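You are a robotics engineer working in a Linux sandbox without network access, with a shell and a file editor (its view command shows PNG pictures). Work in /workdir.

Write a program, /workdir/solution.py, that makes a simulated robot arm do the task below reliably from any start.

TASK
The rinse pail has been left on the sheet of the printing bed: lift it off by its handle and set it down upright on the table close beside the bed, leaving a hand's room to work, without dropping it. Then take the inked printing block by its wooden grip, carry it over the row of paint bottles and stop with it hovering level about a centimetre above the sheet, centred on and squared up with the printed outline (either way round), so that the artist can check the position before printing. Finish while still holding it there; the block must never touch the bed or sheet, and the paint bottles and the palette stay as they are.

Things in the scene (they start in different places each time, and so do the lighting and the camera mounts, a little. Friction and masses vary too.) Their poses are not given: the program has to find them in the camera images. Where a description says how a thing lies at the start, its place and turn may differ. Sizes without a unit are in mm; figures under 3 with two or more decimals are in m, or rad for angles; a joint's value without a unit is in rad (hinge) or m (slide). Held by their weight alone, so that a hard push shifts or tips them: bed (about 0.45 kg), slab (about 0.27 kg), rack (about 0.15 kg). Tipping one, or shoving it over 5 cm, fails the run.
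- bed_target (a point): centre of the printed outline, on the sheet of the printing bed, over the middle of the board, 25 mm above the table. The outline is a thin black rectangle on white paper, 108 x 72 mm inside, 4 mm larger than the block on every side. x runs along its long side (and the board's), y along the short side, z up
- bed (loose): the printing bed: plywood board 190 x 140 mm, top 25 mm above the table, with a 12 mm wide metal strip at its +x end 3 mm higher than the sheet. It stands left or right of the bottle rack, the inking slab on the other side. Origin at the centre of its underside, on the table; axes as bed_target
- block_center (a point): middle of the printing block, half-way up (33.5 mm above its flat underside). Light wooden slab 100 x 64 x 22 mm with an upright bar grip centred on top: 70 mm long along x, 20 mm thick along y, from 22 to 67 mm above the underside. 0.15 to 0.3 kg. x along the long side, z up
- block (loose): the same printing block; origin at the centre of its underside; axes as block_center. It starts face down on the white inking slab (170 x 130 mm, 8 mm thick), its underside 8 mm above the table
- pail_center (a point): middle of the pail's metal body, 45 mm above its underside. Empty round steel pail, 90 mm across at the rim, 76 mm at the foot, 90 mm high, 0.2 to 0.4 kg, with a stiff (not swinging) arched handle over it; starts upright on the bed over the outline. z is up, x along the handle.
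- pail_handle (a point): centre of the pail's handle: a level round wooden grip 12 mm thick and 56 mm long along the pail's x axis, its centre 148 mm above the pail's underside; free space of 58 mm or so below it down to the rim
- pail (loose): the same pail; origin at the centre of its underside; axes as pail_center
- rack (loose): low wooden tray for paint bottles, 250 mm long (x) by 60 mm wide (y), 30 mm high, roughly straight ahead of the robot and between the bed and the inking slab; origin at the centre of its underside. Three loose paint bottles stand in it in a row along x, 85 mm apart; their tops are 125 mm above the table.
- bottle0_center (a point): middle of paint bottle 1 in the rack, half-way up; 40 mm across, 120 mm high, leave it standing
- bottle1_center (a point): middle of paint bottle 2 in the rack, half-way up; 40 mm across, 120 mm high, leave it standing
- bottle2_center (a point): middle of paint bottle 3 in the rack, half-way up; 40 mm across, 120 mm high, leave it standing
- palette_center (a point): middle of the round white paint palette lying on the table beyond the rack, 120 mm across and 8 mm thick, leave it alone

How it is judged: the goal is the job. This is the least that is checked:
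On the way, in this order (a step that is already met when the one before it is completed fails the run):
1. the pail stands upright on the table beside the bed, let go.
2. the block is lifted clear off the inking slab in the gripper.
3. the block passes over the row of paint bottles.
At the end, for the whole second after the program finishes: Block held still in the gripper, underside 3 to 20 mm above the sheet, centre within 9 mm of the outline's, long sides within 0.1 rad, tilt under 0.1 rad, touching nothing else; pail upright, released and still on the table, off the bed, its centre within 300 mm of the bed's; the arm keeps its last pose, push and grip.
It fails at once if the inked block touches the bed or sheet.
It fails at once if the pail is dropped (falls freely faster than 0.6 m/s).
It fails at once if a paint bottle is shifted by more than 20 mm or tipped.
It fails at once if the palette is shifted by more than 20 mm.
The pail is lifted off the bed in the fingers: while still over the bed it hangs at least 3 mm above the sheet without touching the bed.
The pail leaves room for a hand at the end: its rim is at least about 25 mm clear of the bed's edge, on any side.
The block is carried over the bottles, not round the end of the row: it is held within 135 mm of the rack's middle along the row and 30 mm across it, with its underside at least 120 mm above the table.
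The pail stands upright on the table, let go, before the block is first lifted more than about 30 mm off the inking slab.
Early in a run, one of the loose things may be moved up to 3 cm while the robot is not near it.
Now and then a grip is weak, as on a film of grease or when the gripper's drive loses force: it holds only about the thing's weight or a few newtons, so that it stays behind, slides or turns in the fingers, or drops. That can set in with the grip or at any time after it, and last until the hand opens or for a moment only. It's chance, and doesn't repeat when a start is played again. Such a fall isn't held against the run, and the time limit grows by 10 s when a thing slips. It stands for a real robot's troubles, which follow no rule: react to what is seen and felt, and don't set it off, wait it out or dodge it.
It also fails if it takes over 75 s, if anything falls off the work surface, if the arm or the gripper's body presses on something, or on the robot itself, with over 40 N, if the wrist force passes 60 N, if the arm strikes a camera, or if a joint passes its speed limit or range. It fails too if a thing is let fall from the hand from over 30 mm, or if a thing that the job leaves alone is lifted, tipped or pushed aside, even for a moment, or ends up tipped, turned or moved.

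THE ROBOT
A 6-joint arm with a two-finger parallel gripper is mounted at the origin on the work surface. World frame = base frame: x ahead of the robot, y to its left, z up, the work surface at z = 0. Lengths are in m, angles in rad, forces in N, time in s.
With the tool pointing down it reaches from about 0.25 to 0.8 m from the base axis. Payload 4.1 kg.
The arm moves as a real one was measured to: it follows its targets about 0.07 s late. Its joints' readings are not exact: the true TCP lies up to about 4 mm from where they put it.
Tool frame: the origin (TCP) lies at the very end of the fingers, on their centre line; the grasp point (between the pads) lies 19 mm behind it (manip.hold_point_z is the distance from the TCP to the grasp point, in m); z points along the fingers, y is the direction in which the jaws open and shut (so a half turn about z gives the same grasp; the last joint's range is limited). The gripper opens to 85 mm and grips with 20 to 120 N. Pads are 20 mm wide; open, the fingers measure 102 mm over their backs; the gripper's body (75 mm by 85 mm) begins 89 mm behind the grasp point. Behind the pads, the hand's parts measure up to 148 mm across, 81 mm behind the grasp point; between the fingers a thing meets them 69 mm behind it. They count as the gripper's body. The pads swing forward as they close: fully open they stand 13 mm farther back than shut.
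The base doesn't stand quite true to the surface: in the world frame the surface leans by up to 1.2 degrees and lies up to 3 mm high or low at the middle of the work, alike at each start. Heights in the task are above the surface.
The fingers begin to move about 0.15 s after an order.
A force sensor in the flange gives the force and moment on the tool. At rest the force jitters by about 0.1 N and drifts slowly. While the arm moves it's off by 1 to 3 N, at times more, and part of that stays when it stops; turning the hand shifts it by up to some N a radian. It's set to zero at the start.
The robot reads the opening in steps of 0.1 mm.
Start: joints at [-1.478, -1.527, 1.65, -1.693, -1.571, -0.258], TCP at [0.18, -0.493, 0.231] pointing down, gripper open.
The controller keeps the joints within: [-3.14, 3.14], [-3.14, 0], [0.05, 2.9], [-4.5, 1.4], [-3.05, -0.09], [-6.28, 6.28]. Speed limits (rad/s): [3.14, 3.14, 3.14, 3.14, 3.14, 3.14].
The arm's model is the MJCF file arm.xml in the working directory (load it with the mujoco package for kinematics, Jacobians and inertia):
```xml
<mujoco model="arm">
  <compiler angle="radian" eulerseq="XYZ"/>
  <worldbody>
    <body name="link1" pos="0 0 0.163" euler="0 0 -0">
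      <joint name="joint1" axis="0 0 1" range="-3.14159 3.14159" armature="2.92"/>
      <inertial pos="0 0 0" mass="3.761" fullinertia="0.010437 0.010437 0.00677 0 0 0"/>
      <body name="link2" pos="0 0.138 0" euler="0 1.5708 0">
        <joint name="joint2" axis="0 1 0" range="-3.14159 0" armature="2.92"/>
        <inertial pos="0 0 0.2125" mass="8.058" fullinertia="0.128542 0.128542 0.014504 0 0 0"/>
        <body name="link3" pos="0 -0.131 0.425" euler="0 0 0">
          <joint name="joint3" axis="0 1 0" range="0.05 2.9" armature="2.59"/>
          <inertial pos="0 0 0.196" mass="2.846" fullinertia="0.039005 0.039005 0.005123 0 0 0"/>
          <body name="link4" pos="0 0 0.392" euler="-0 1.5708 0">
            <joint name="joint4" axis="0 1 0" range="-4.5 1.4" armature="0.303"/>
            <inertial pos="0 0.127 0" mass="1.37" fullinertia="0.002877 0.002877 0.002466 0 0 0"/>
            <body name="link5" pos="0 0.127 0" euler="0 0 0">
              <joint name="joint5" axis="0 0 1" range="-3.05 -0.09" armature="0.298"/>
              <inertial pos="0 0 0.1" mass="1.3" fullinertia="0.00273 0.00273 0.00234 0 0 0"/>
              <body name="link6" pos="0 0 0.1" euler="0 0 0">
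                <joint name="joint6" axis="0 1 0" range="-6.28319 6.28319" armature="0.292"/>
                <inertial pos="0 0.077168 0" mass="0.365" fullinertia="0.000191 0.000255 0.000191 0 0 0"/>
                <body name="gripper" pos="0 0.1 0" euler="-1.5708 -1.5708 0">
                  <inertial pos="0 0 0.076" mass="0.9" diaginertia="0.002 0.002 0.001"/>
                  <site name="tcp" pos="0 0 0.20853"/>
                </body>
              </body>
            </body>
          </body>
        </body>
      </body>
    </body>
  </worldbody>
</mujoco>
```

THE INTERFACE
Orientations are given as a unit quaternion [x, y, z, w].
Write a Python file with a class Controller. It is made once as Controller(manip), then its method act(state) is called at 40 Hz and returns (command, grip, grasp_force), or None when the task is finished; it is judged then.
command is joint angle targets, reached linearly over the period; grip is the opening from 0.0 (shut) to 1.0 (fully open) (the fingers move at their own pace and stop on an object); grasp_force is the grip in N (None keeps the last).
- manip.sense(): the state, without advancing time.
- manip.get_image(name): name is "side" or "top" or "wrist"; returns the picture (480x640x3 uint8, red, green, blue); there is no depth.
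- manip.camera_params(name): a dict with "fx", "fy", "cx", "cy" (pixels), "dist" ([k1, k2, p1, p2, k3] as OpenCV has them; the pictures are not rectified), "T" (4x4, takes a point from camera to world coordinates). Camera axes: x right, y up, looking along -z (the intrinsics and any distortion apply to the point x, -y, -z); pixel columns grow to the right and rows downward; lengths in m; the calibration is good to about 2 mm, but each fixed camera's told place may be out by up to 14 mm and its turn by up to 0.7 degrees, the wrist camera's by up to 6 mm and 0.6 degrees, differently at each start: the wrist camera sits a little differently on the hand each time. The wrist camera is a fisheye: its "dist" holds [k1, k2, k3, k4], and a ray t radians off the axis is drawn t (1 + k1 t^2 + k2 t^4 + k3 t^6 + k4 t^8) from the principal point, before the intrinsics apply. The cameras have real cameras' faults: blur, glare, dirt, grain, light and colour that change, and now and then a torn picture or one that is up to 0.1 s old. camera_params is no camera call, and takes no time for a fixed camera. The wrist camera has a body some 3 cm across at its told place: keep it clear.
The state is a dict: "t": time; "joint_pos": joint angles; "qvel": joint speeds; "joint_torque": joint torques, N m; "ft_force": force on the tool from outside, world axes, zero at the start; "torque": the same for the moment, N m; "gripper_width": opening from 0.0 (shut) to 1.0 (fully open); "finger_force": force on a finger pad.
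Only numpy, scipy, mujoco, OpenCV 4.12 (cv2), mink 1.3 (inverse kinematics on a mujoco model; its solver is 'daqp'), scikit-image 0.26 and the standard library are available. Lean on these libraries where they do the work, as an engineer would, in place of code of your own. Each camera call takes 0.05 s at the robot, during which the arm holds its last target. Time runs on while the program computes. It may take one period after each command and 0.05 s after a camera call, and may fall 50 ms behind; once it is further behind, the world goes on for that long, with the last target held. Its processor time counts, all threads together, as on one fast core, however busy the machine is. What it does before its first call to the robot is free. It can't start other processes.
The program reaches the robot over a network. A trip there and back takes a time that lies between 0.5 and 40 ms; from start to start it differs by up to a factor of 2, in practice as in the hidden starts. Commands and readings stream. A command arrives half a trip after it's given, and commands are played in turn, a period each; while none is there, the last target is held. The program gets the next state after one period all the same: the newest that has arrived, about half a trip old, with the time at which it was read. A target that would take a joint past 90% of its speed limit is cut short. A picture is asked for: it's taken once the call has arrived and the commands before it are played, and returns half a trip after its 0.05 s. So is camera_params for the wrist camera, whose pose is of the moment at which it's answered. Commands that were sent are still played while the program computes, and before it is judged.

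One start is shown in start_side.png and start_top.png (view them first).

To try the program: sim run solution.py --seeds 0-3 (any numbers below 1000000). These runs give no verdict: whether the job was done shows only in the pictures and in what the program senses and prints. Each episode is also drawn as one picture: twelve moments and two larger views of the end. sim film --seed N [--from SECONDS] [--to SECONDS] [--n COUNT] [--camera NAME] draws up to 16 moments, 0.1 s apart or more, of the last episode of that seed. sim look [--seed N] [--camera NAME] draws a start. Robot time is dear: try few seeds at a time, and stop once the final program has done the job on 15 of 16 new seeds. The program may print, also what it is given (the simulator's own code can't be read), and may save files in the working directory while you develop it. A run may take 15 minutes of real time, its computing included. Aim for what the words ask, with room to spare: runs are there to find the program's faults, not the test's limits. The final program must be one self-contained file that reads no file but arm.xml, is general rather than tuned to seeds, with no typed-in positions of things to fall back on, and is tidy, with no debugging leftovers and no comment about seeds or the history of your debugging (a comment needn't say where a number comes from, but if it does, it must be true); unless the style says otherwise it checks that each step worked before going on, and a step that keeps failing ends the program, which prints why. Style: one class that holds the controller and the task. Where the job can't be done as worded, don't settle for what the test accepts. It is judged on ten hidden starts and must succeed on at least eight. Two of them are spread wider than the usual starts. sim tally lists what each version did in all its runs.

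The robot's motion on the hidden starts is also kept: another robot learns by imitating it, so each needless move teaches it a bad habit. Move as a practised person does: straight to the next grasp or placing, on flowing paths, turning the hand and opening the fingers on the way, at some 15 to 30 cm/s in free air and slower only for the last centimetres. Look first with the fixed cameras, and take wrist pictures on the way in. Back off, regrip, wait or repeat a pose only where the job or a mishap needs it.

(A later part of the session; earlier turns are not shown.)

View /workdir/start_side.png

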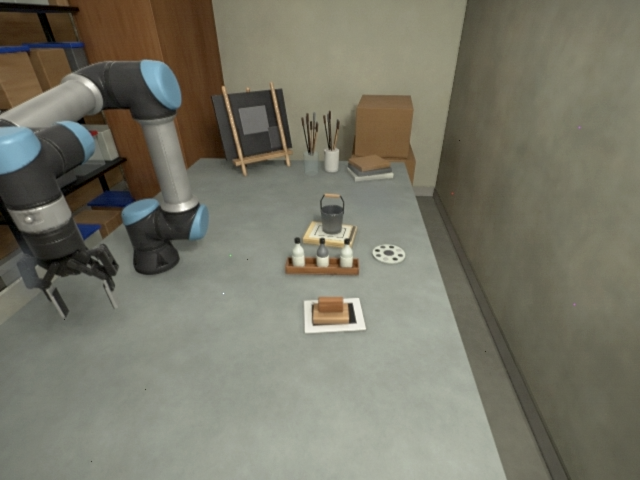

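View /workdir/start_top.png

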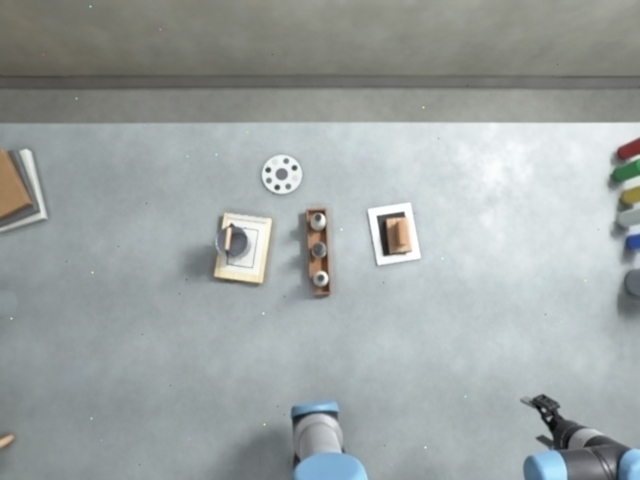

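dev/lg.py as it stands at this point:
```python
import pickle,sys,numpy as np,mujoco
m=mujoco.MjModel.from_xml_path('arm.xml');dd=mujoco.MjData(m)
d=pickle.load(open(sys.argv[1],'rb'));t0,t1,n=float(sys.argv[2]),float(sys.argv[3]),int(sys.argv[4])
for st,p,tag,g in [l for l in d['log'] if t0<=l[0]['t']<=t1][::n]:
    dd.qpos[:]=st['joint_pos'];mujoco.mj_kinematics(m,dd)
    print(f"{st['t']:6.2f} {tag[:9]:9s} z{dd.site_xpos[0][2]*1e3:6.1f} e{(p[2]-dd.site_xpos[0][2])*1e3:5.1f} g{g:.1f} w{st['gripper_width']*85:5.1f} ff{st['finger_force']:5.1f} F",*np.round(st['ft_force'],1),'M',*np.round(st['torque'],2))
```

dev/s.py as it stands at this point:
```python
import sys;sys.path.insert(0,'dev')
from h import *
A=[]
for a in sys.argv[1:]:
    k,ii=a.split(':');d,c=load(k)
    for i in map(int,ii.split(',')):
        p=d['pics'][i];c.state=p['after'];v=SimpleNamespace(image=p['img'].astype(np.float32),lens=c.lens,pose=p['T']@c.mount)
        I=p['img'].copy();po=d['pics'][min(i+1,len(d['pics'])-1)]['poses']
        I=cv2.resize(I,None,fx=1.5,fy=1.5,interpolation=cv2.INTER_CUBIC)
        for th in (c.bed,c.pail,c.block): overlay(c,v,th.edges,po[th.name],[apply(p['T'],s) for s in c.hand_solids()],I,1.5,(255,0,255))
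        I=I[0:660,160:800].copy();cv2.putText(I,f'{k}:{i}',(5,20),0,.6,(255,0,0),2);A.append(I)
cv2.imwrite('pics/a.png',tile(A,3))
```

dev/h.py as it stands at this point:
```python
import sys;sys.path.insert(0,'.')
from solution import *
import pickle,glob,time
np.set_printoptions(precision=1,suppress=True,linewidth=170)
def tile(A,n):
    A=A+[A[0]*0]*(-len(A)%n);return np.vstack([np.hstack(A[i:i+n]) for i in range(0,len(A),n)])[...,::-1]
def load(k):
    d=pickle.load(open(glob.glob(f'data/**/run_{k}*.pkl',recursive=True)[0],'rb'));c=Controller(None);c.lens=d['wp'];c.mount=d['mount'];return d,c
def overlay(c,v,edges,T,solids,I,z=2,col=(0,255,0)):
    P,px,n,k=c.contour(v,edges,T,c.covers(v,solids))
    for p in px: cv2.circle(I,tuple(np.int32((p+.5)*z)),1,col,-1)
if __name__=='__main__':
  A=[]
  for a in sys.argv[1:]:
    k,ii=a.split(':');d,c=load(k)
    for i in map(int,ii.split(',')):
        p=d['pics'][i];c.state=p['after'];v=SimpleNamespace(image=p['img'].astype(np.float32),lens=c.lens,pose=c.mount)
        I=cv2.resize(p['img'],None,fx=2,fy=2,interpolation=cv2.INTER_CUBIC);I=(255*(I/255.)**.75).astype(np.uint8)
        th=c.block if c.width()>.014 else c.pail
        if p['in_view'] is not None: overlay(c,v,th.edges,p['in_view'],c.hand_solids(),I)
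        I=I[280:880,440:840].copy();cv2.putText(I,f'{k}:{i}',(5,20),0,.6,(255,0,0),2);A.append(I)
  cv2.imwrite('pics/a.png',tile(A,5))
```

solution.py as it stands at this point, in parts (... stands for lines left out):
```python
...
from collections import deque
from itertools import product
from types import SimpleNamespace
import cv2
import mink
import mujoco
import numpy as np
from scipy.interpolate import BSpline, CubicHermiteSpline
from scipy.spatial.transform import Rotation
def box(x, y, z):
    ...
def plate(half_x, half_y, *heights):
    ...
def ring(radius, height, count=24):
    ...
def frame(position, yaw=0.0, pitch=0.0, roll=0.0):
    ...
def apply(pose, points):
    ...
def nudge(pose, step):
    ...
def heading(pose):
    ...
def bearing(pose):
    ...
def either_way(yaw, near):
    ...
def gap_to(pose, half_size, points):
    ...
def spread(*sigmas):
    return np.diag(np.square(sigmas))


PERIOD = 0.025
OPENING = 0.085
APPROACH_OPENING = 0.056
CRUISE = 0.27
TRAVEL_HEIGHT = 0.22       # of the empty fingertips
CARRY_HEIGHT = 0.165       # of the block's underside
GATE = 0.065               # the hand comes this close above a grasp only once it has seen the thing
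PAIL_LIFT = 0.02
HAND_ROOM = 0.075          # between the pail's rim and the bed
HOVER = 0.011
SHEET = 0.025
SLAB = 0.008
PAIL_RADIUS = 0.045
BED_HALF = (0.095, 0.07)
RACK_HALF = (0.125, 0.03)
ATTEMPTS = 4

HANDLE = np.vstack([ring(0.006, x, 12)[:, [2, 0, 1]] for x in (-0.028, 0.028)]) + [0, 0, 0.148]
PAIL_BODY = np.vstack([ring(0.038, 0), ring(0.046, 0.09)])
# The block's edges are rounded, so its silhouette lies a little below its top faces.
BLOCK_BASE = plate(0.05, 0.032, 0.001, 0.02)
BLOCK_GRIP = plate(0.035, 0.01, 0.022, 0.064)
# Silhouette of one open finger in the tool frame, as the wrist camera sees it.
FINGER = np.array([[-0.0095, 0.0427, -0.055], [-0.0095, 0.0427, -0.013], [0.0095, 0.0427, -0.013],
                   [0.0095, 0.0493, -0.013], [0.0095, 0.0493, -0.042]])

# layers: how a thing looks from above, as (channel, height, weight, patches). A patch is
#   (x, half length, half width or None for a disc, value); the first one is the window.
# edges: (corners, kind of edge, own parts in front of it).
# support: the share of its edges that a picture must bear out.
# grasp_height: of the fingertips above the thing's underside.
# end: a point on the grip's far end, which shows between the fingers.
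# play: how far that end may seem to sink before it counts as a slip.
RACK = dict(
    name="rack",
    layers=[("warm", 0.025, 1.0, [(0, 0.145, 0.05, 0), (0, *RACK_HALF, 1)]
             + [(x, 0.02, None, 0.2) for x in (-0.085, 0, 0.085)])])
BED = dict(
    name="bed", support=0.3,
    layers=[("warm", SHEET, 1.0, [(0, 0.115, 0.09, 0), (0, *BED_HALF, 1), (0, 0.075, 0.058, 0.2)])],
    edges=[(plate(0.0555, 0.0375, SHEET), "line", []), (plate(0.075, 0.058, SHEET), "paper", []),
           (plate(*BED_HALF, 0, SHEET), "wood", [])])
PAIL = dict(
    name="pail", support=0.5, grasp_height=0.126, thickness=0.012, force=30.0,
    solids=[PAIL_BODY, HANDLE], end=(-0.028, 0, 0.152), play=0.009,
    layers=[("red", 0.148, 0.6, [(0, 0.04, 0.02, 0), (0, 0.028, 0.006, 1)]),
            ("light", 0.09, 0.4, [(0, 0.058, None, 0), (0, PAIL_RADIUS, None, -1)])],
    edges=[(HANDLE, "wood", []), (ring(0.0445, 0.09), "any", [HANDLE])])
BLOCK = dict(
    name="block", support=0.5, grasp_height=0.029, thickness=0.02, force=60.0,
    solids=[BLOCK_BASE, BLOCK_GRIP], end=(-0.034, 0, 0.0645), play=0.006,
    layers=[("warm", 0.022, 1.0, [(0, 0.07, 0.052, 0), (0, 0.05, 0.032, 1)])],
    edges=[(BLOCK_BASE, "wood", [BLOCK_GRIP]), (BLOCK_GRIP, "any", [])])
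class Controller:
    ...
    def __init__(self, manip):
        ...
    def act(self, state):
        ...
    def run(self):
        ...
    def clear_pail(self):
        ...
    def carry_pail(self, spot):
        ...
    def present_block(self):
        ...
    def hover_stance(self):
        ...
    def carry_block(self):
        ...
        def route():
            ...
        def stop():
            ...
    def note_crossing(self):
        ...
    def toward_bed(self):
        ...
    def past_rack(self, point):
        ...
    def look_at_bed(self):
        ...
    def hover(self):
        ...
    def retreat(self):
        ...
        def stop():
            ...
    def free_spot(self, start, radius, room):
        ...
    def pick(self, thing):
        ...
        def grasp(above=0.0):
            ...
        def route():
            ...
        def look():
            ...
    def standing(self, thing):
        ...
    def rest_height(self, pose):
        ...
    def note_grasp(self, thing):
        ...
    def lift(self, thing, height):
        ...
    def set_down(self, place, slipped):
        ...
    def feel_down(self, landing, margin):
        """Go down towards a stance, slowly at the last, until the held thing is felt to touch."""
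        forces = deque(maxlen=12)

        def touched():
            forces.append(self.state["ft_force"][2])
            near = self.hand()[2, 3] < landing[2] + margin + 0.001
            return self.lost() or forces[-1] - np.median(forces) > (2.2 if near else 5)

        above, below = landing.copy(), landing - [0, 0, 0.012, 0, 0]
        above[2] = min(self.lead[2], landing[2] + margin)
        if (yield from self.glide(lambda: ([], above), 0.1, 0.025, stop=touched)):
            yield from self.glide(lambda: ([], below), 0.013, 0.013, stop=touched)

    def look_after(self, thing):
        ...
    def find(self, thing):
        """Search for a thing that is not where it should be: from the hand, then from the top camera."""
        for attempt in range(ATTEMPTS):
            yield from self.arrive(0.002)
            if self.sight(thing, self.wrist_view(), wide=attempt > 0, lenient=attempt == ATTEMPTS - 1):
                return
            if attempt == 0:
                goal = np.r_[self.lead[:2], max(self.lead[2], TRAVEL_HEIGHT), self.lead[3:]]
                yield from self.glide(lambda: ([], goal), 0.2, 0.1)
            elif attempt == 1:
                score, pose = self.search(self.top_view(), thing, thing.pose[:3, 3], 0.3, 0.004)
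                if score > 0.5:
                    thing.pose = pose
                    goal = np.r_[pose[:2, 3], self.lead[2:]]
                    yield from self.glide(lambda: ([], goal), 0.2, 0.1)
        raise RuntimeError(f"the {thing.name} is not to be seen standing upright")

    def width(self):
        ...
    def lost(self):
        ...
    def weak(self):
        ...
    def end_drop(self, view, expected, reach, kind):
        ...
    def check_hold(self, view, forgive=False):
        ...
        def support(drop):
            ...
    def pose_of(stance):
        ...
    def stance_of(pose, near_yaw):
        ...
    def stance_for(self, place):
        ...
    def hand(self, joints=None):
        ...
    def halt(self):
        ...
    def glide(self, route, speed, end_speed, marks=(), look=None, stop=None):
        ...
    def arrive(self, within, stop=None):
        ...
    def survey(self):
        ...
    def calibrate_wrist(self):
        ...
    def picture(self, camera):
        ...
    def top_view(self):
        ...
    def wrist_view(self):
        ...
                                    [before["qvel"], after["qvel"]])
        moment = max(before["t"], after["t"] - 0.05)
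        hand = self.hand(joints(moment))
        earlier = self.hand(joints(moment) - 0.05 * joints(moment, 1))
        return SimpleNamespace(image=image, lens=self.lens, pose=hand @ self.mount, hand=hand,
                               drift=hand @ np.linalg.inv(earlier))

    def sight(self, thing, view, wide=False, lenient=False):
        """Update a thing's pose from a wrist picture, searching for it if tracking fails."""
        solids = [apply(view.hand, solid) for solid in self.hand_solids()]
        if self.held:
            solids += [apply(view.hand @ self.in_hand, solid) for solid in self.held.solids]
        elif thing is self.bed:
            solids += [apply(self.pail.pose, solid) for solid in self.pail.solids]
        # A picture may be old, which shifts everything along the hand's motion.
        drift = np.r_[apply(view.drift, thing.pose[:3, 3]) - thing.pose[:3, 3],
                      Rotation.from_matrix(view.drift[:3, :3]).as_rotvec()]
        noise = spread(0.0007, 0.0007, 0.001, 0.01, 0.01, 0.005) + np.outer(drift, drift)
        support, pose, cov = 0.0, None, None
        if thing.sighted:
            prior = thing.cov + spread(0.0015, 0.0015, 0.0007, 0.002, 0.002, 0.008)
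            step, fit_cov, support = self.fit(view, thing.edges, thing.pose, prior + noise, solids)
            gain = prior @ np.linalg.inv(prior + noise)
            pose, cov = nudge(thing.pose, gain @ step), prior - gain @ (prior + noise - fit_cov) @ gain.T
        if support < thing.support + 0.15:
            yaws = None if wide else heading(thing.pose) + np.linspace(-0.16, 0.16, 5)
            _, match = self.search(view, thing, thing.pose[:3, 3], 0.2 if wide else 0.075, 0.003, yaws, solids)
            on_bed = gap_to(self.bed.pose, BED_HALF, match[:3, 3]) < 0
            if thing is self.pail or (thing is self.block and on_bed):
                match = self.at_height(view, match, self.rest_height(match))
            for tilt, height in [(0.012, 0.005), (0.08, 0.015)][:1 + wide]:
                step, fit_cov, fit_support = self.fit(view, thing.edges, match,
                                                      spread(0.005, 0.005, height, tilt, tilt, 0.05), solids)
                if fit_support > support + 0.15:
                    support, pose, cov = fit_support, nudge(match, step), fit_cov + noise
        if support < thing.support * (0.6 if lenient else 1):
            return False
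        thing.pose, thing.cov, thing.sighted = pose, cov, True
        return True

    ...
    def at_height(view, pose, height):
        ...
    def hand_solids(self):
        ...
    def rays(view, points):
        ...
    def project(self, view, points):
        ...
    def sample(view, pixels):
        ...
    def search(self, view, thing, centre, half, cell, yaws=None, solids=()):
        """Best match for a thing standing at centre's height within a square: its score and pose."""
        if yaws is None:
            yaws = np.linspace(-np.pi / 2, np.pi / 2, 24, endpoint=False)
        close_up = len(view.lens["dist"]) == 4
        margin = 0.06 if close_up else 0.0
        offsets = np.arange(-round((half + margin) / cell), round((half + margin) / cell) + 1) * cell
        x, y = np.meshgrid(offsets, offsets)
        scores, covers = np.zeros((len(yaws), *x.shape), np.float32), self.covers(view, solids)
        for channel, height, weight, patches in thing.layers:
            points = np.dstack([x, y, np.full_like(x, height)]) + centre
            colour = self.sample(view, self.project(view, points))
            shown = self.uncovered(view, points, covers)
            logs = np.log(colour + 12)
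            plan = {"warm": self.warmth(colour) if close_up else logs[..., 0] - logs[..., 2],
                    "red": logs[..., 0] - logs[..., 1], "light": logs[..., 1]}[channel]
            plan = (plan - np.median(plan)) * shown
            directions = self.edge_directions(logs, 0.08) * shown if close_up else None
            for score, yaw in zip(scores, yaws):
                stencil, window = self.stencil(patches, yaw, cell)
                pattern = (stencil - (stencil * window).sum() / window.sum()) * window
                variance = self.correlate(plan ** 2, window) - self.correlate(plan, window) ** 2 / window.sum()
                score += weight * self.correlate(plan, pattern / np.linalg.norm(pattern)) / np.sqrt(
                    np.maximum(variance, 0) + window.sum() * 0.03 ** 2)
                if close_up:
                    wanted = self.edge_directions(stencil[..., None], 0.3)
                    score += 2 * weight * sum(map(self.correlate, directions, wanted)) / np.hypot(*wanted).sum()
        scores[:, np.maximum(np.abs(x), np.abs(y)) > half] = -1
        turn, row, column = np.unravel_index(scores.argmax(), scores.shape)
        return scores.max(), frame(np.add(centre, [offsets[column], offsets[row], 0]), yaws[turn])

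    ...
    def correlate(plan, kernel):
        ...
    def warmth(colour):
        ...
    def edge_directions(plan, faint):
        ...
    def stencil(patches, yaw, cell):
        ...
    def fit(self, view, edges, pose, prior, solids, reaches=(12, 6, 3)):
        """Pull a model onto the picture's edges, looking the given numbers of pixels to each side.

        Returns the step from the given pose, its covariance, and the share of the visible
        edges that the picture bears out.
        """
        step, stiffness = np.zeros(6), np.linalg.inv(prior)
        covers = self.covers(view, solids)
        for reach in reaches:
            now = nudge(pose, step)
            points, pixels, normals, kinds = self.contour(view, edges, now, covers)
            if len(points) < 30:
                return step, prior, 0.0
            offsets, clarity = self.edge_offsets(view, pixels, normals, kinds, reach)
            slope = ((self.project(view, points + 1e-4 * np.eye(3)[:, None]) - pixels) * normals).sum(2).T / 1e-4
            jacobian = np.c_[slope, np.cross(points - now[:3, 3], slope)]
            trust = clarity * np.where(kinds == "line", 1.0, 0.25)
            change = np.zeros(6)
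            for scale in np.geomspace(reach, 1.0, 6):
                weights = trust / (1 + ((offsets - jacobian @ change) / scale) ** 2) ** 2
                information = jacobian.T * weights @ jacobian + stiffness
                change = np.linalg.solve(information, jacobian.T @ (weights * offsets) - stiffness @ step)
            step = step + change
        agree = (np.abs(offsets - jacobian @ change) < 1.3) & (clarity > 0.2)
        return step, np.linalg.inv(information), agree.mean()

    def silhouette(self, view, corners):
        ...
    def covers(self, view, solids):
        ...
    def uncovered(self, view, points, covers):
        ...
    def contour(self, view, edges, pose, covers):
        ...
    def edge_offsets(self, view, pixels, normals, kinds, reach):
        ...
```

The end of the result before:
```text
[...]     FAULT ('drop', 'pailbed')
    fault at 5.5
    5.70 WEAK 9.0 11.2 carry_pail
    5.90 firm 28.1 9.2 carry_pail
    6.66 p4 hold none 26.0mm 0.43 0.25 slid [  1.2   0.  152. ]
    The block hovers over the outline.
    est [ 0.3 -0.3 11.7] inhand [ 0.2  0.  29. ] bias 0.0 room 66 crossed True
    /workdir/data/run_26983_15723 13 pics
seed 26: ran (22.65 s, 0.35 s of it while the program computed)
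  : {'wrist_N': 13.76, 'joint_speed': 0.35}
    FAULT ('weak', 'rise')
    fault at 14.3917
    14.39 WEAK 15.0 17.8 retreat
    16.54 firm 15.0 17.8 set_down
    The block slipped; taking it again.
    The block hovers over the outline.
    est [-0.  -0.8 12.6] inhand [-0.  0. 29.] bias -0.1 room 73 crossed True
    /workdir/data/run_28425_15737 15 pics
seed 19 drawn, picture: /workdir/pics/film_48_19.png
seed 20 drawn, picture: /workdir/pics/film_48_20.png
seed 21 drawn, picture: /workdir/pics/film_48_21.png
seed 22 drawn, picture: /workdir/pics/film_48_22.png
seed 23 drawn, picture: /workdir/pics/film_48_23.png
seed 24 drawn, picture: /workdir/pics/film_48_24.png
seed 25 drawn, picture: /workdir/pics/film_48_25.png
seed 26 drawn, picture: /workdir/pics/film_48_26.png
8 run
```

```bash
cd /workdir; cat data/run_25850*.txt; sed -n 8,22p data/run_26983*.txt; python dev/lg.py data/run_22184*.pkl 10.4 12.0 3;python dev/lg.py data/run_22184*.pkl 18.4 20.6 3; python dev/s.py 25850:0,1,2,3,4,5,8,10,12
```

View /workdir/pics/a.png

View /workdir/pics/film_48_24.png

```text
0.00 survey S0.83 S0.87 S0.59 S0.60 [441. -72.   0.] [ 459. -298.    0.] [ 435. -283. -144.] [459.  150.  -26.2]
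0.00 > pick [ 180.4 -493.   231.1]
1.79 p0 bed True S0.91 0.42 [ 476.2 -317.9    2.1] [0.  0.7 0.7] hand [ 388.3 -321.7  259.3] v 0.25
1.79 p0 pail False S0.77 0.17 [ 435. -283.   25.] [   0.   -0. -144.] hand [ 388.3 -321.7  259.3] v 0.25
2.22 p1 bed True 0.50 [ 477.2 -317.2    1.3] [0.1 1.1 0.7] hand [ 423.8 -292.4  241.8] v 0.16
2.22 p1 pail False S0.66 0.12 [ 435. -283.   25.] [   0.   -0. -144.] hand [ 423.8 -292.4  241.8] v 0.16
2.22 > find [ 427.5 -289.1  237.5]
2.66 p2 pail False S0.62 0.22 [ 435. -283.   25.] [   0.   -0. -144.] hand [ 434.9 -282.9  218.6] v 0.02
2.82 p3 pail False S1.18 0.43 0.39 [ 435. -283.   25.] [   0.   -0. -144.] hand [ 435.  -283.   218.1] v 0.0
3.45 p4 pail False S1.18 0.35 0.38 [ 435. -283.   25.] [   0.   -0. -144.] hand [ 435.  -283.   218.2] v 0.0
3.90 p5 pail True S1.18 0.34 0.32 [ 447.1 -203.     4.2] [0.1 0.6 2.8] hand [ 435.  -283.   218.1] v 0.0
6.27 p6 bed True 0.44 S0.91 0.44 [ 476.  -317.2    1.9] [-0.3  0.7  0.8] hand [ 447.4 -202.7  184.6] v 0.09
6.27 p6 pail False 0.14 S0.83 0.36 [ 447.1 -203.     4.2] [0.1 0.6 2.8] hand [ 447.4 -202.7  184.6] v 0.09
7.08 p7 bed True 0.46 [ 475.7 -317.     2.5] [-0.5  0.4  0.9] hand [ 447.3 -202.1  129.5] v 0.03
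7.08 p7 pail False 0.10 S0.96 0.32 [ 447.1 -203.     4.2] [0.1 0.6 2.8] hand [ 447.3 -202.1  129.5] v 0.03
7.08 WEAK 0.0 56.0
7.51 > lift [ 447.3 -202.1  128.4]
7.51 > set_down [ 447.3 -202.1  128.4]
7.51 firm 0.0 5.3
7.93 > look_after [ 447.3 -202.1  128.5]
8.02 p8 pail False S0.93 0.27 [ 447.1 -202.1    2.5] [0.  0.  2.8] hand [ 447.3 -202.1  128.5] v 0.0
8.02 > find [ 447.3 -202.1  128.5]
8.15 p9 pail False S0.96 0.26 [ 447.1 -202.1    2.5] [0.  0.  2.8] hand [ 447.4 -202.1  128.5] v 0.0
9.17 p10 pail False S1.32 0.28 0.27 [ 447.1 -202.1    2.5] [0.  0.  2.8] hand [ 447.5 -202.2  219.3] v 0.02
9.82 p11 pail False S1.31 0.27 0.25 [ 447.1 -202.1    2.5] [0.  0.  2.8] hand [ 447.3 -202.1  219.9] v 0.0
10.28 p12 pail False S1.31 0.25 0.27 [ 447.1 -202.1    2.5] [0.  0.  2.8] hand [ 447.4 -202.1  219.9] v 0.0
10.28 end
4.62 p2 pail True 0.77 [507.  109.5  19.8] [  0.1   1.8 -56.3] hand [507.7 112.3 148. ] v 0.02
5.02 > lift [507.3 112.1 147.9]
5.47 p3 hold -2.3mm  [  1.2   0.  126. ]
5.47 > carry_pail [507.2 112.1 165.3]
5.70 WEAK 9.0 11.2
5.90 firm 28.1 9.2
6.58 > set_down [515.  274.4 167.7]
6.66 p4 hold none 26.0mm 0.43 0.25 slid [  1.2   0.  152. ]
8.66 > look_after [516.4 305.2 141.7]
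8.75 p5 pail True 0.19 S1.44 0.92 [516.3 295.7 -11.9] [ -0.2  -0.7 -64. ] hand [516.5 305.2 141.8] v 0.0
8.75 > pick [516.5 305.3 141.8]
11.60 p6 block True S1.93 0.67 [ 501.3 -360.4    4.8] [  -1.1    0.2 -141.3] hand [ 490.6 -306.4  169.6] v 0.24
12.21 p7 block True 0.61 S1.80 0.71 [ 500.4 -354.6    7.3] [   1.1    0.6 -141. ] hand [ 500.8 -360.3   92. ] v 0.11
12.92 p8 block True 0.58 S1.40 0.70 [ 500.5 -352.8    7.3] [   1.1    0.7 -140.6] hand [ 500.8 -354.4   37.7] v 0.03
13.27 > lift [ 501.1 -353.    36.5]
 10.40 pick      z  38.9 e -3.6 g0.7 w 56.0 ff  0.0 F 2.3 -0.4 -0.7 M 0.0 -0.06 -0.07
 10.54 pick      z  34.9 e -0.4 g0.0 w 56.0 ff  0.0 F 2.0 -0.8 0.1 M 0.01 -0.06 -0.06
 10.62 pick      z  34.6 e -0.1 g0.0 w 53.6 ff  0.0 F 1.8 -0.7 0.3 M 0.01 -0.09 -0.07
 10.69 pick      z  34.4 e  0.1 g0.0 w 42.6 ff  0.0 F 2.0 -0.4 -0.1 M 0.02 -0.07 -0.07
 10.77 pick      z  34.5 e  0.1 g0.0 w 31.4 ff  0.0 F 2.1 -0.5 0.3 M 0.01 -0.06 -0.07
 10.84 pick      z  34.6 e  0.0 g0.0 w 20.2 ff  0.2 F 1.7 -0.5 0.6 M 0.01 -0.06 -0.07
 10.92 lift      z  34.9 e  0.3 g0.0 w 17.7 ff 60.9 F 3.0 -0.2 3.0 M -0.07 -0.31 -0.07
 10.99 lift      z  35.0 e  2.7 g0.0 w 17.7 ff 60.3 F 1.8 -0.7 -2.8 M -0.01 -0.08 -0.07
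 11.07 lift      z  36.4 e  6.7 g0.0 w 17.7 ff 60.0 F 2.4 0.1 -3.3 M 0.01 -0.09 -0.05
 11.14 lift      z  40.8 e 10.4 g0.0 w 17.7 ff 60.0 F 2.7 -0.1 -3.5 M -0.01 -0.05 -0.08
 11.22 lift      z  47.8 e 11.5 g0.0 w 17.7 ff 60.0 F 2.0 -0.6 -2.9 M -0.02 -0.06 -0.08
 11.36 retreat   z  59.4 e  6.7 g0.0 w 18.0 ff 51.0 F 2.1 0.0 -3.4 M -0.01 -0.16 -0.07
 11.43 retreat   z  63.6 e  6.1 g0.0 w 18.0 ff 49.1 F 2.1 -0.4 -3.2 M -0.0 -0.02 -0.05
 11.51 retreat   z  68.3 e  0.9 g0.0 w 18.1 ff 49.1 F 1.9 -0.3 -2.5 M -0.01 -0.06 -0.08
 11.58 set_down  z  69.6 e -4.0 g0.0 w 18.1 ff 49.0 F 1.8 -1.1 -1.6 M -0.01 -0.08 -0.06
 11.66 set_down  z  66.9 e -6.2 g0.0 w 18.1 ff 49.0 F 2.0 -0.5 -1.9 M -0.02 -0.05 -0.08
 11.73 set_down  z  62.5 e -6.0 g0.0 w 18.1 ff 49.0 F 2.0 -0.8 -2.8 M -0.01 -0.06 -0.05
 11.81 set_down  z  57.9 e -4.9 g0.0 w 18.1 ff 49.0 F 2.8 -1.3 -2.2 M 0.0 -0.07 -0.07
 11.88 set_down  z  54.1 e -4.2 g0.0 w 18.1 ff 49.0 F 2.2 -1.1 -1.8 M 0.0 -0.06 -0.05
 11.96 set_down  z  50.8 e -3.8 g0.0 w 18.1 ff 49.0 F 1.4 -0.8 -2.0 M 0.02 -0.06 -0.04
 18.40 pick      z  29.9 e -0.3 g0.0 w 56.0 ff  0.0 F 1.6 -0.5 0.3 M 0.01 -0.06 -0.07
 18.48 pick      z  29.7 e -0.4 g0.0 w 46.4 ff  0.0 F 2.0 -0.4 0.1 M 0.02 -0.07 -0.07
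 18.55 pick      z  29.4 e -0.3 g0.0 w 35.2 ff  0.0 F 2.0 -0.7 0.2 M 0.0 -0.06 -0.09
 18.62 pick      z  29.1 e -0.1 g0.0 w 24.0 ff  0.0 F 1.9 -0.9 0.3 M 0.0 -0.05 -0.07
 18.70 lift      z  29.4 e -0.2 g0.0 w 17.7 ff 62.2 F 2.0 -0.1 2.8 M 0.01 -0.0 -0.06
 18.77 lift      z  29.5 e  1.4 g0.0 w 17.7 ff 62.0 F 2.8 -0.8 1.8 M -0.19 -0.25 -0.04
 18.85 lift      z  30.1 e  5.3 g0.0 w 17.7 ff 61.3 F 1.8 -0.3 -3.1 M 0.08 -0.02 -0.06
 18.93 set_down  z  33.2 e  9.2 g0.0 w 19.2 ff 19.1 F 1.6 -1.0 -3.0 M -0.03 -0.04 -0.06
 19.00 set_down  z  39.4 e  9.3 g0.0 w 19.2 ff 15.1 F 1.1 -0.5 -1.0 M 0.03 -0.04 -0.07
 19.07 set_down  z  46.3 e  4.9 g0.0 w 19.2 ff 12.7 F 1.4 -0.6 -0.6 M 0.04 -0.03 -0.06
 19.15 set_down  z  50.5 e -0.6 g0.0 w 19.2 ff 11.4 F 1.7 -0.5 0.1 M 0.07 -0.04 -0.05
 19.23 set_down  z  50.8 e -4.0 g0.0 w 19.2 ff 11.5 F 1.2 0.2 1.6 M 0.09 -0.02 -0.06
 19.30 set_down  z  48.3 e -4.6 g0.0 w 19.2 ff 12.2 F 1.3 -0.1 1.4 M 0.01 -0.04 -0.05
 19.38 set_down  z  45.0 e -4.1 g0.0 w 19.2 ff 13.3 F 1.8 -0.6 1.3 M -0.08 -0.07 -0.06
 19.45 set_down  z  42.1 e -3.6 g0.0 w 19.2 ff 14.5 F 1.2 -0.2 1.8 M -0.08 -0.06 -0.06
 19.52 set_down  z  39.6 e -3.0 g0.0 w 19.2 ff 15.5 F 1.5 -0.2 1.7 M -0.09 -0.07 -0.08
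 19.60 set_down  z  37.4 e -2.4 g0.0 w 19.2 ff 16.4 F 1.5 -0.5 2.0 M -0.07 -0.06 -0.06
 19.68 set_down  z  35.7 e -1.8 g0.0 w 19.2 ff 17.2 F 1.1 -0.5 1.7 M -0.07 -0.05 -0.05
 19.75 set_down  z  34.4 e -1.6 g0.0 w 19.2 ff 17.8 F 1.3 0.1 2.1 M -0.04 -0.06 -0.05
 19.82 set_down  z  33.4 e -1.5 g0.0 w 19.3 ff 14.7 F 1.5 -0.7 1.4 M -0.08 -0.07 -0.05
 19.90 set_down  z  32.4 e -1.5 g0.0 w 19.4 ff 14.2 F 1.8 -0.8 1.6 M -0.1 -0.07 -0.05
 19.98 set_down  z  31.4 e -1.5 g0.0 w 19.4 ff 14.2 F 1.8 -1.1 1.1 M -0.09 -0.06 -0.06
 20.05 set_down  z  30.5 e -1.5 g0.0 w 19.4 ff 14.2 F 1.4 -0.8 1.1 M -0.09 -0.06 -0.06
 20.12 set_down  z  29.5 e -1.5 g0.0 w 19.4 ff 14.1 F 1.4 -0.9 1.1 M -0.11 -0.06 -0.07
 20.20 set_down  z  28.5 e -1.5 g0.0 w 19.4 ff 14.2 F 1.5 -0.8 1.3 M -0.09 -0.05 -0.06
 20.27 set_down  z  27.5 e -1.5 g0.0 w 19.4 ff 14.2 F 1.4 -0.6 1.9 M -0.09 -0.07 -0.06
 20.35 set_down  z  26.6 e -1.5 g0.0 w 19.4 ff 14.2 F 1.9 -0.2 1.7 M -0.07 -0.06 -0.06
 20.43 set_down  z  25.6 e -1.5 g0.0 w 19.5 ff 14.2 F 1.7 -0.3 1.9 M -0.07 -0.07 -0.06
 20.50 set_down  z  24.6 e -0.0 g0.7 w 19.5 ff 18.1 F 0.5 1.2 9.4 M 0.16 0.3 -0.08
 20.57 set_down  z  24.7 e -0.1 g0.7 w 19.6 ff 10.4 F 2.4 0.2 2.3 M 0.05 -0.21 -0.07
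```

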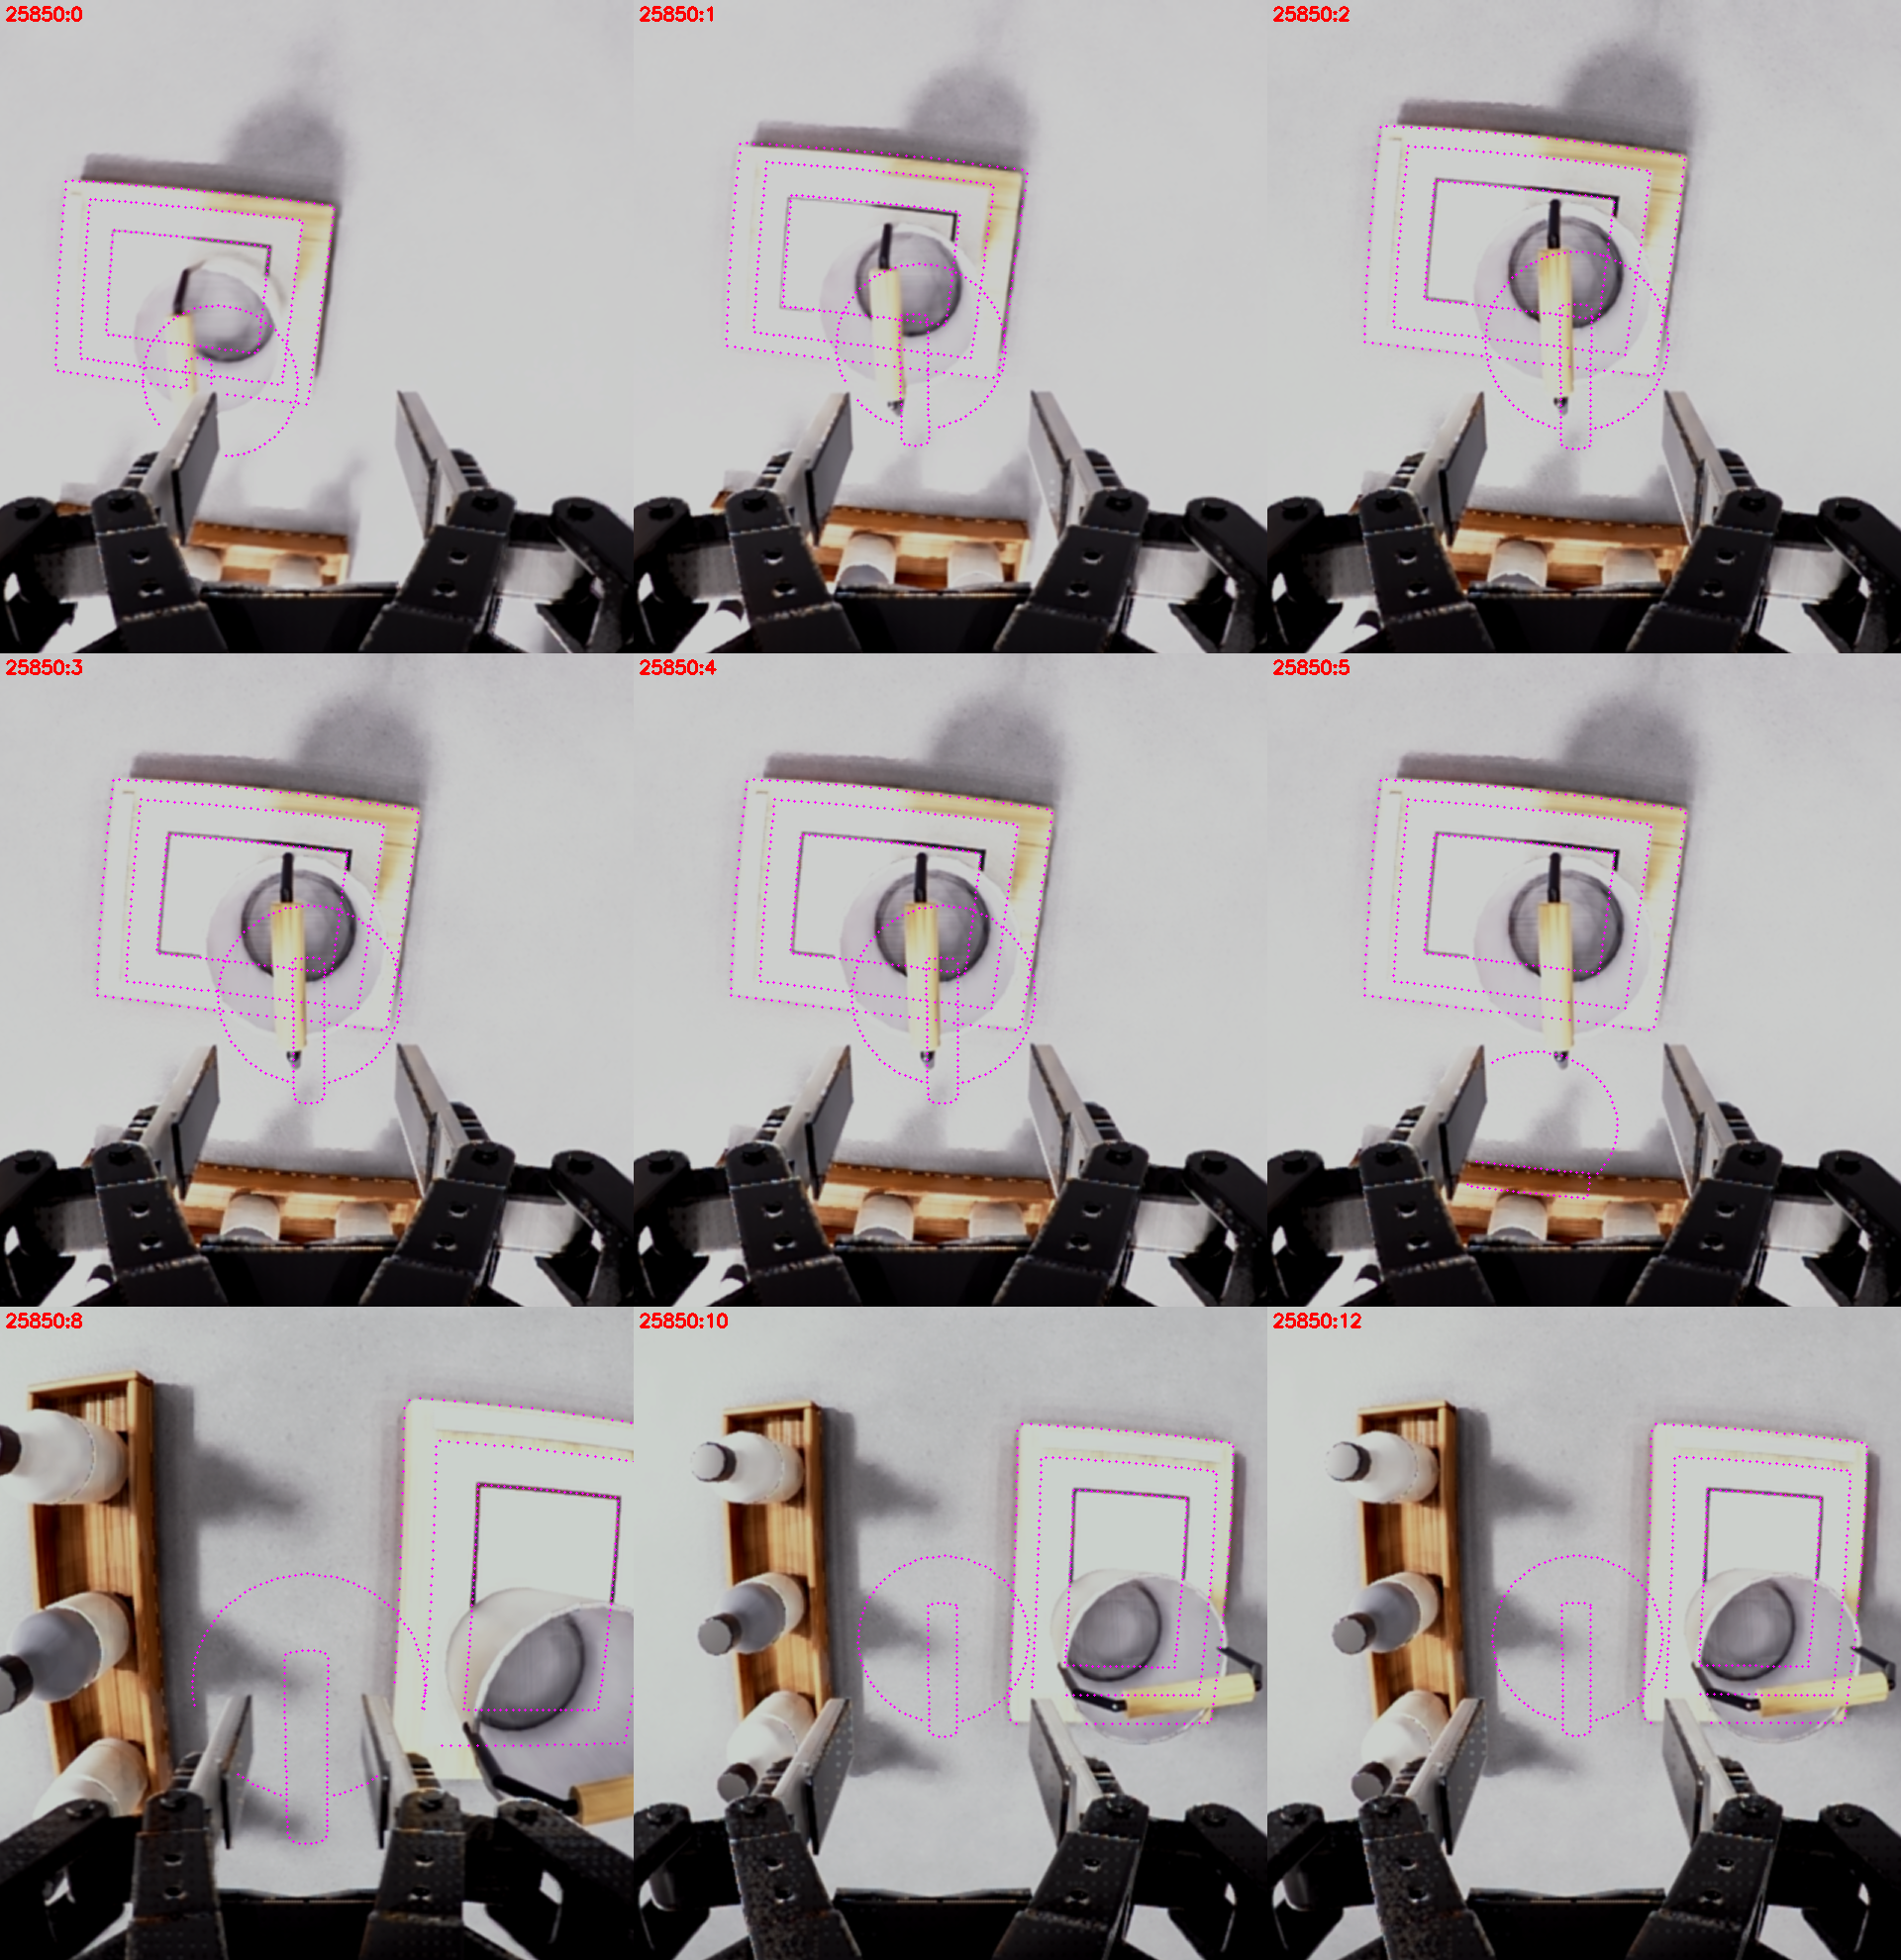

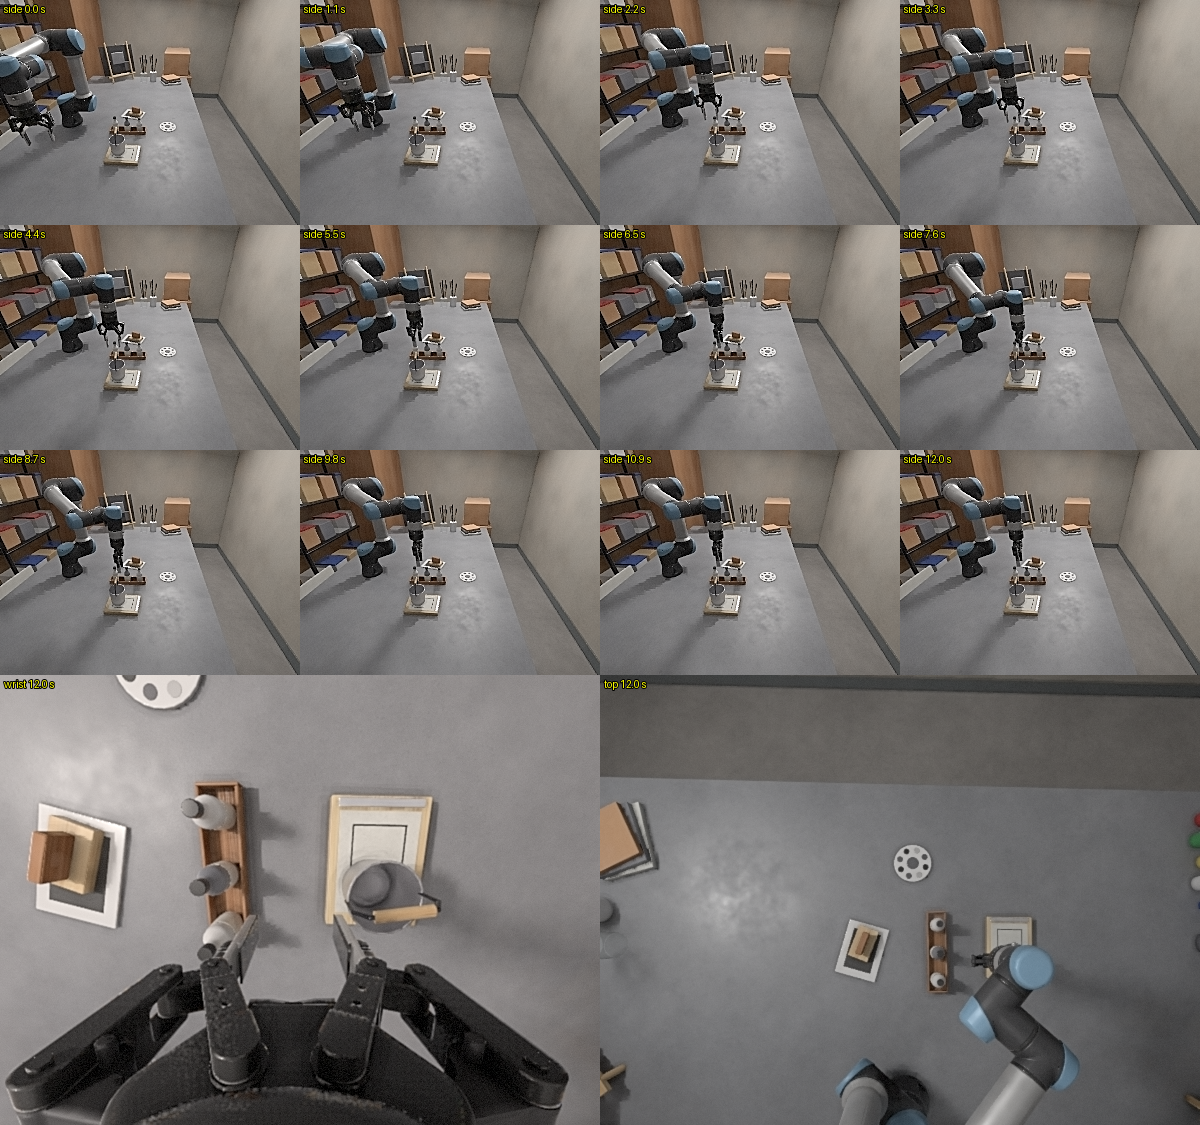

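```bash
cd /workdir; python dev/lg.py data/old/run_11456*.pkl 3.5 7.5 1 | awk '{print $1,$2,$0}' | grep -o "^[0-9.]* [a-z_]*\|ff *[0-9.]*" | paste - - | awk 'NR%5==0' | tr '\n' ';'; python - <<'E'
s=open('solution.py').read()
def rep(a,b):
    global s
    assert s.count(a)==1,(s.count(a),a); s=s.replace(a,b)
def between(a,b,new):
    global s
    i=s.index(a);j=s.index(b,i);s=s[:i]+new+s[j:]
rep("""            ("light", 0.09, 0.4, [(0, 0.058, None, 0), (0, PAIL_RADIUS, None, -1)])],""",
"""            ("light", 0.09, 0.4, [(0, 0.058, None, 0), (0, PAIL_RADIUS, None, -1)]),
            ("light", 0.142, 0.2, [(0, 0.048, 0.012, 0), (0, 0.042, 0.0025, -1), (0, 0.028, 0.006, 0.5)])],""")
rep("""            plan = {"warm": self.warmth(colour) if close_up else logs[..., 0] - logs[..., 2],
                    "red": logs[..., 0] - logs[..., 1], "light": logs[..., 1]}[channel]
""","""            plan = {"warm": logs[..., 0] - logs[..., 2], "red": logs[..., 0] - logs[..., 1],
                    "light": logs[..., 1]}[channel]
            if close_up and channel != "light":
                plan = self.warmth(colour)
""")
rep("        return step, np.linalg.inv(information), agree.mean()","""        shares = [agree[kinds == kind].mean() for kind in set(kinds) if (kinds == kind).sum() >= 10]
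        return step, np.linalg.inv(information), np.mean(shares)""")
rep("# support: the share of its edges that a picture must bear out.","# support: the share of its edges, averaged over their kinds, that a picture must bear out.")
rep('name="pail", support=0.5','name="pail", support=0.42')
rep(", lenient=attempt == ATTEMPTS - 1","");rep(", lenient=False","");rep(" * (0.6 if lenient else 1)","")
rep("""            _, match = self.search(view, thing, thing.pose[:3, 3], 0.2 if wide else 0.075, 0.003, yaws, solids)
""","""            rack = [apply(self.rack.pose, plate(*np.add(RACK_HALF, 0.015), 0, 0.03))]
            _, match = self.search(view, thing, thing.pose[:3, 3], 0.2 if wide else 0.07, 0.003, yaws, solids + rack)
""")
rep("""        thing.pose, thing.cov, thing.sighted = pose, cov, True
""","""        if thing is self.bed and not (thing.sighted or self.pail.sighted):
            # The top camera's error is much the same for everything on the table.
            for other in (self.rack, self.pail, self.block):
                other.pose[:2, 3] += pose[:2, 3] - thing.pose[:2, 3]
        thing.pose, thing.cov, thing.sighted = pose, cov, True
""")
rep("landing - [0, 0, 0.012, 0, 0]","landing - [0, 0, 0.003 if self.weak() else 0.012, 0, 0]")
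rep("ATTEMPTS = 4","ATTEMPTS = 5")
open('solution.py','w').write(s)
E
cat > dev/t10.py <<'E'
import sys;sys.path.insert(0,'dev')
from h import *
import re
rng=np.random.default_rng(0)
files=[f for f in glob.glob('data/**/run_*.pkl',recursive=True) if int(f[:-4].split('_')[-1])>15400]
bad=0;n=0
for f in sorted(files):
  d=pickle.load(open(f,'rb'));c=Controller(None);c.lens=d['wp'];c.mount=d['mount'];P=d['pics']
  txt=open(f[:-3]+'txt').read();r=re.search(r'survey.*?\[(.*?)\]',txt).group(1).split();c.rack.pose=frame([float(r[0])/1e3,float(r[1])/1e3,0],float(r[2])/100)
  of=c.fit;Q=[]
  def ff(*a): r=of(*a);Q.append(r[2]);return r
  c.fit=ff
  lifts=[i for i,p in enumerate(P) if p['tag']=='lift'];o=[]
  for name in ('pail','block'):
    idx=[int(x) for x in re.findall(r'p(\d+) '+name,txt)][:2]
    if not idx: continue
    tr=P[min([i for i in lifts if i>idx[0]]+[len(P)-1])]['poses']
    if '25850' in f: tr=dict(pail=frame([.448,-.308,.025],-1.40),bed=P[5]['poses']['bed']);idx=[0,1,2]
    for gain in (1,1.5):
     for i in idx:
      p=P[i];c.state=p['after'];I=np.minimum(p['img']*np.float32(gain),max(205,p['img'].max()))
      if gain>1 and np.median(p['img'])>165: continue
      v=SimpleNamespace(image=I.astype(np.float32),lens=c.lens,pose=p['T']@c.mount,hand=p['T'],drift=p['drift']);c.bed.pose=tr['bed'];th=getattr(c,name);T=tr[name]
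      th.pose=frame([*(T[:2,3]+rng.uniform(-.03,.03,2)),.025 if name=='pail' else .008],heading(T)+rng.uniform(-.1,.1));th.sighted=False
      ok=c.sight(th,v);e=np.linalg.norm((th.pose-T)[:2,3])*1e3;n+=1;bad+=not ok
      o.append(f"{name[0]}{'+'*(gain>1)}{Q[-1]:.2f}/"+(f'{e:.0f}' if ok else 'NO'))
  print(f.split('_')[-2],int(np.median(P[0]['img'])),*o)
print(bad,n)
E
python dev/t10.py
```

```text
3.61 pick	ff  0.0;3.73 pick	ff  0.0;3.86 lift	ff 37.0;3.98 lift	ff 39.7;4.11 lift	ff 39.1;4.23 carry_pai	ff 38.6;4.44 carry_pai	ff 38.4;4.57 carry_pai	ff 39.6;4.69 carry_pai	ff 39.6;4.82 carry_pai	ff 39.6;4.94 carry_pai	ff 39.6;5.07 carry_pai	ff 39.6;5.19 carry_pai	ff 39.6;5.32 carry_pai	ff 39.6;5.44 carry_pai	ff 39.6;5.57 carry_pai	ff 39.6;5.69 set_down	ff 39.6;5.82 set_down	ff 39.6;5.94 set_down	ff 39.6;6.07 set_down	ff 39.6;6.19 set_down	ff 39.6;6.32 set_down	ff 40.5;6.44 set_down	ff 39.8;6.57 set_down	ff  0.0;6.78 pick	ff  0.0;6.90 pick	ff  0.0;7.03 pick	ff  0.0;7.15 pick	ff  0.0;7.28 pick	ff  0.0;7.40 pick	ff  0.0;10366 119 p0.74/3 p0.73/1 p+0.86/2 p+0.72/2 b0.90/1 b0.88/0 b+0.51/14 b+0.30/NO
10532 124 p0.82/4 p0.86/1 p+0.86/4 p+0.80/1 b0.79/1 b0.94/1 b+0.73/3 b+0.77/2
10879 72 p0.77/3 p0.79/7 p+0.77/3 p+0.76/7 b0.90/1 b0.92/1 b+0.79/1 b+0.92/1
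11456 54 p0.37/NO p0.83/2 p+0.45/47 p+0.80/3 b0.70/1 b0.74/0 b+0.69/1 b+0.75/0
3458 196 p0.62/3 p0.75/1 b0.54/1 b0.68/0
3460 125 p0.88/1 p0.72/3 p+0.65/1 p+0.67/2 b0.68/2 b0.83/1 b+0.44/NO b+0.63/0
3462 119 p0.82/3 p0.81/1 p+0.68/2 p+0.69/1 b0.69/2 b0.81/1 b+0.63/3 b+0.61/2
3463 144 p0.66/5 p0.75/9 p+0.55/6 p+0.56/9 b0.74/1 b0.87/0 b+0.68/3 b+0.63/2
7063 115 p0.69/4 p0.84/1 p+0.75/2 p+0.85/1 b0.76/2 b0.83/1 b+0.67/2 b+0.73/2
7066 60 p0.78/3 p0.76/1 p+0.77/3 p+0.76/1 b0.71/1 b0.90/1 b+0.71/1 b+0.91/1
7069 138 p0.68/3 p0.82/8 p+0.37/NO p+0.44/10 b0.91/2 b0.87/1 b+0.83/3 b+0.82/2
7072 127 p0.74/3 p0.87/11 p+0.74/4 p+0.79/11 b0.65/2 b0.91/1 b+0.73/3 b+0.83/2
22178 60 p0.67/13 p0.85/1 p+0.72/14 p+0.83/1 b0.75/2 b0.77/2 b+0.75/2 b+0.79/2
22179 53 p0.71/3 p0.87/2 p+0.74/3 p+0.88/2 b0.82/2 b0.85/0 b+0.83/2 b+0.85/0
22181 57 p0.68/2 p0.70/4 p+0.83/1 p+0.70/2 b0.77/3 b0.83/0 b+0.77/3 b+0.83/0
22184 52 p0.79/4 p0.88/3 p+0.76/4 p+0.84/3 b0.92/1 b0.90/1 b+0.92/1 b+0.91/1
25735 168 p0.78/1 p0.92/1 p+0.86/1 b0.69/1 b0.63/12
25850 200 p0.26/NO p0.51/5 p0.71/4
26983 100 p0.81/22 p0.84/2 p+0.69/22 p+0.79/3 b0.66/8 b0.69/8 b+0.53/20 b+0.69/8
28425 124 p0.87/2 p0.87/1 p+0.50/43 p+0.86/1 b0.76/2 b0.82/1 b+0.77/2 b+0.87/2
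5 148
```

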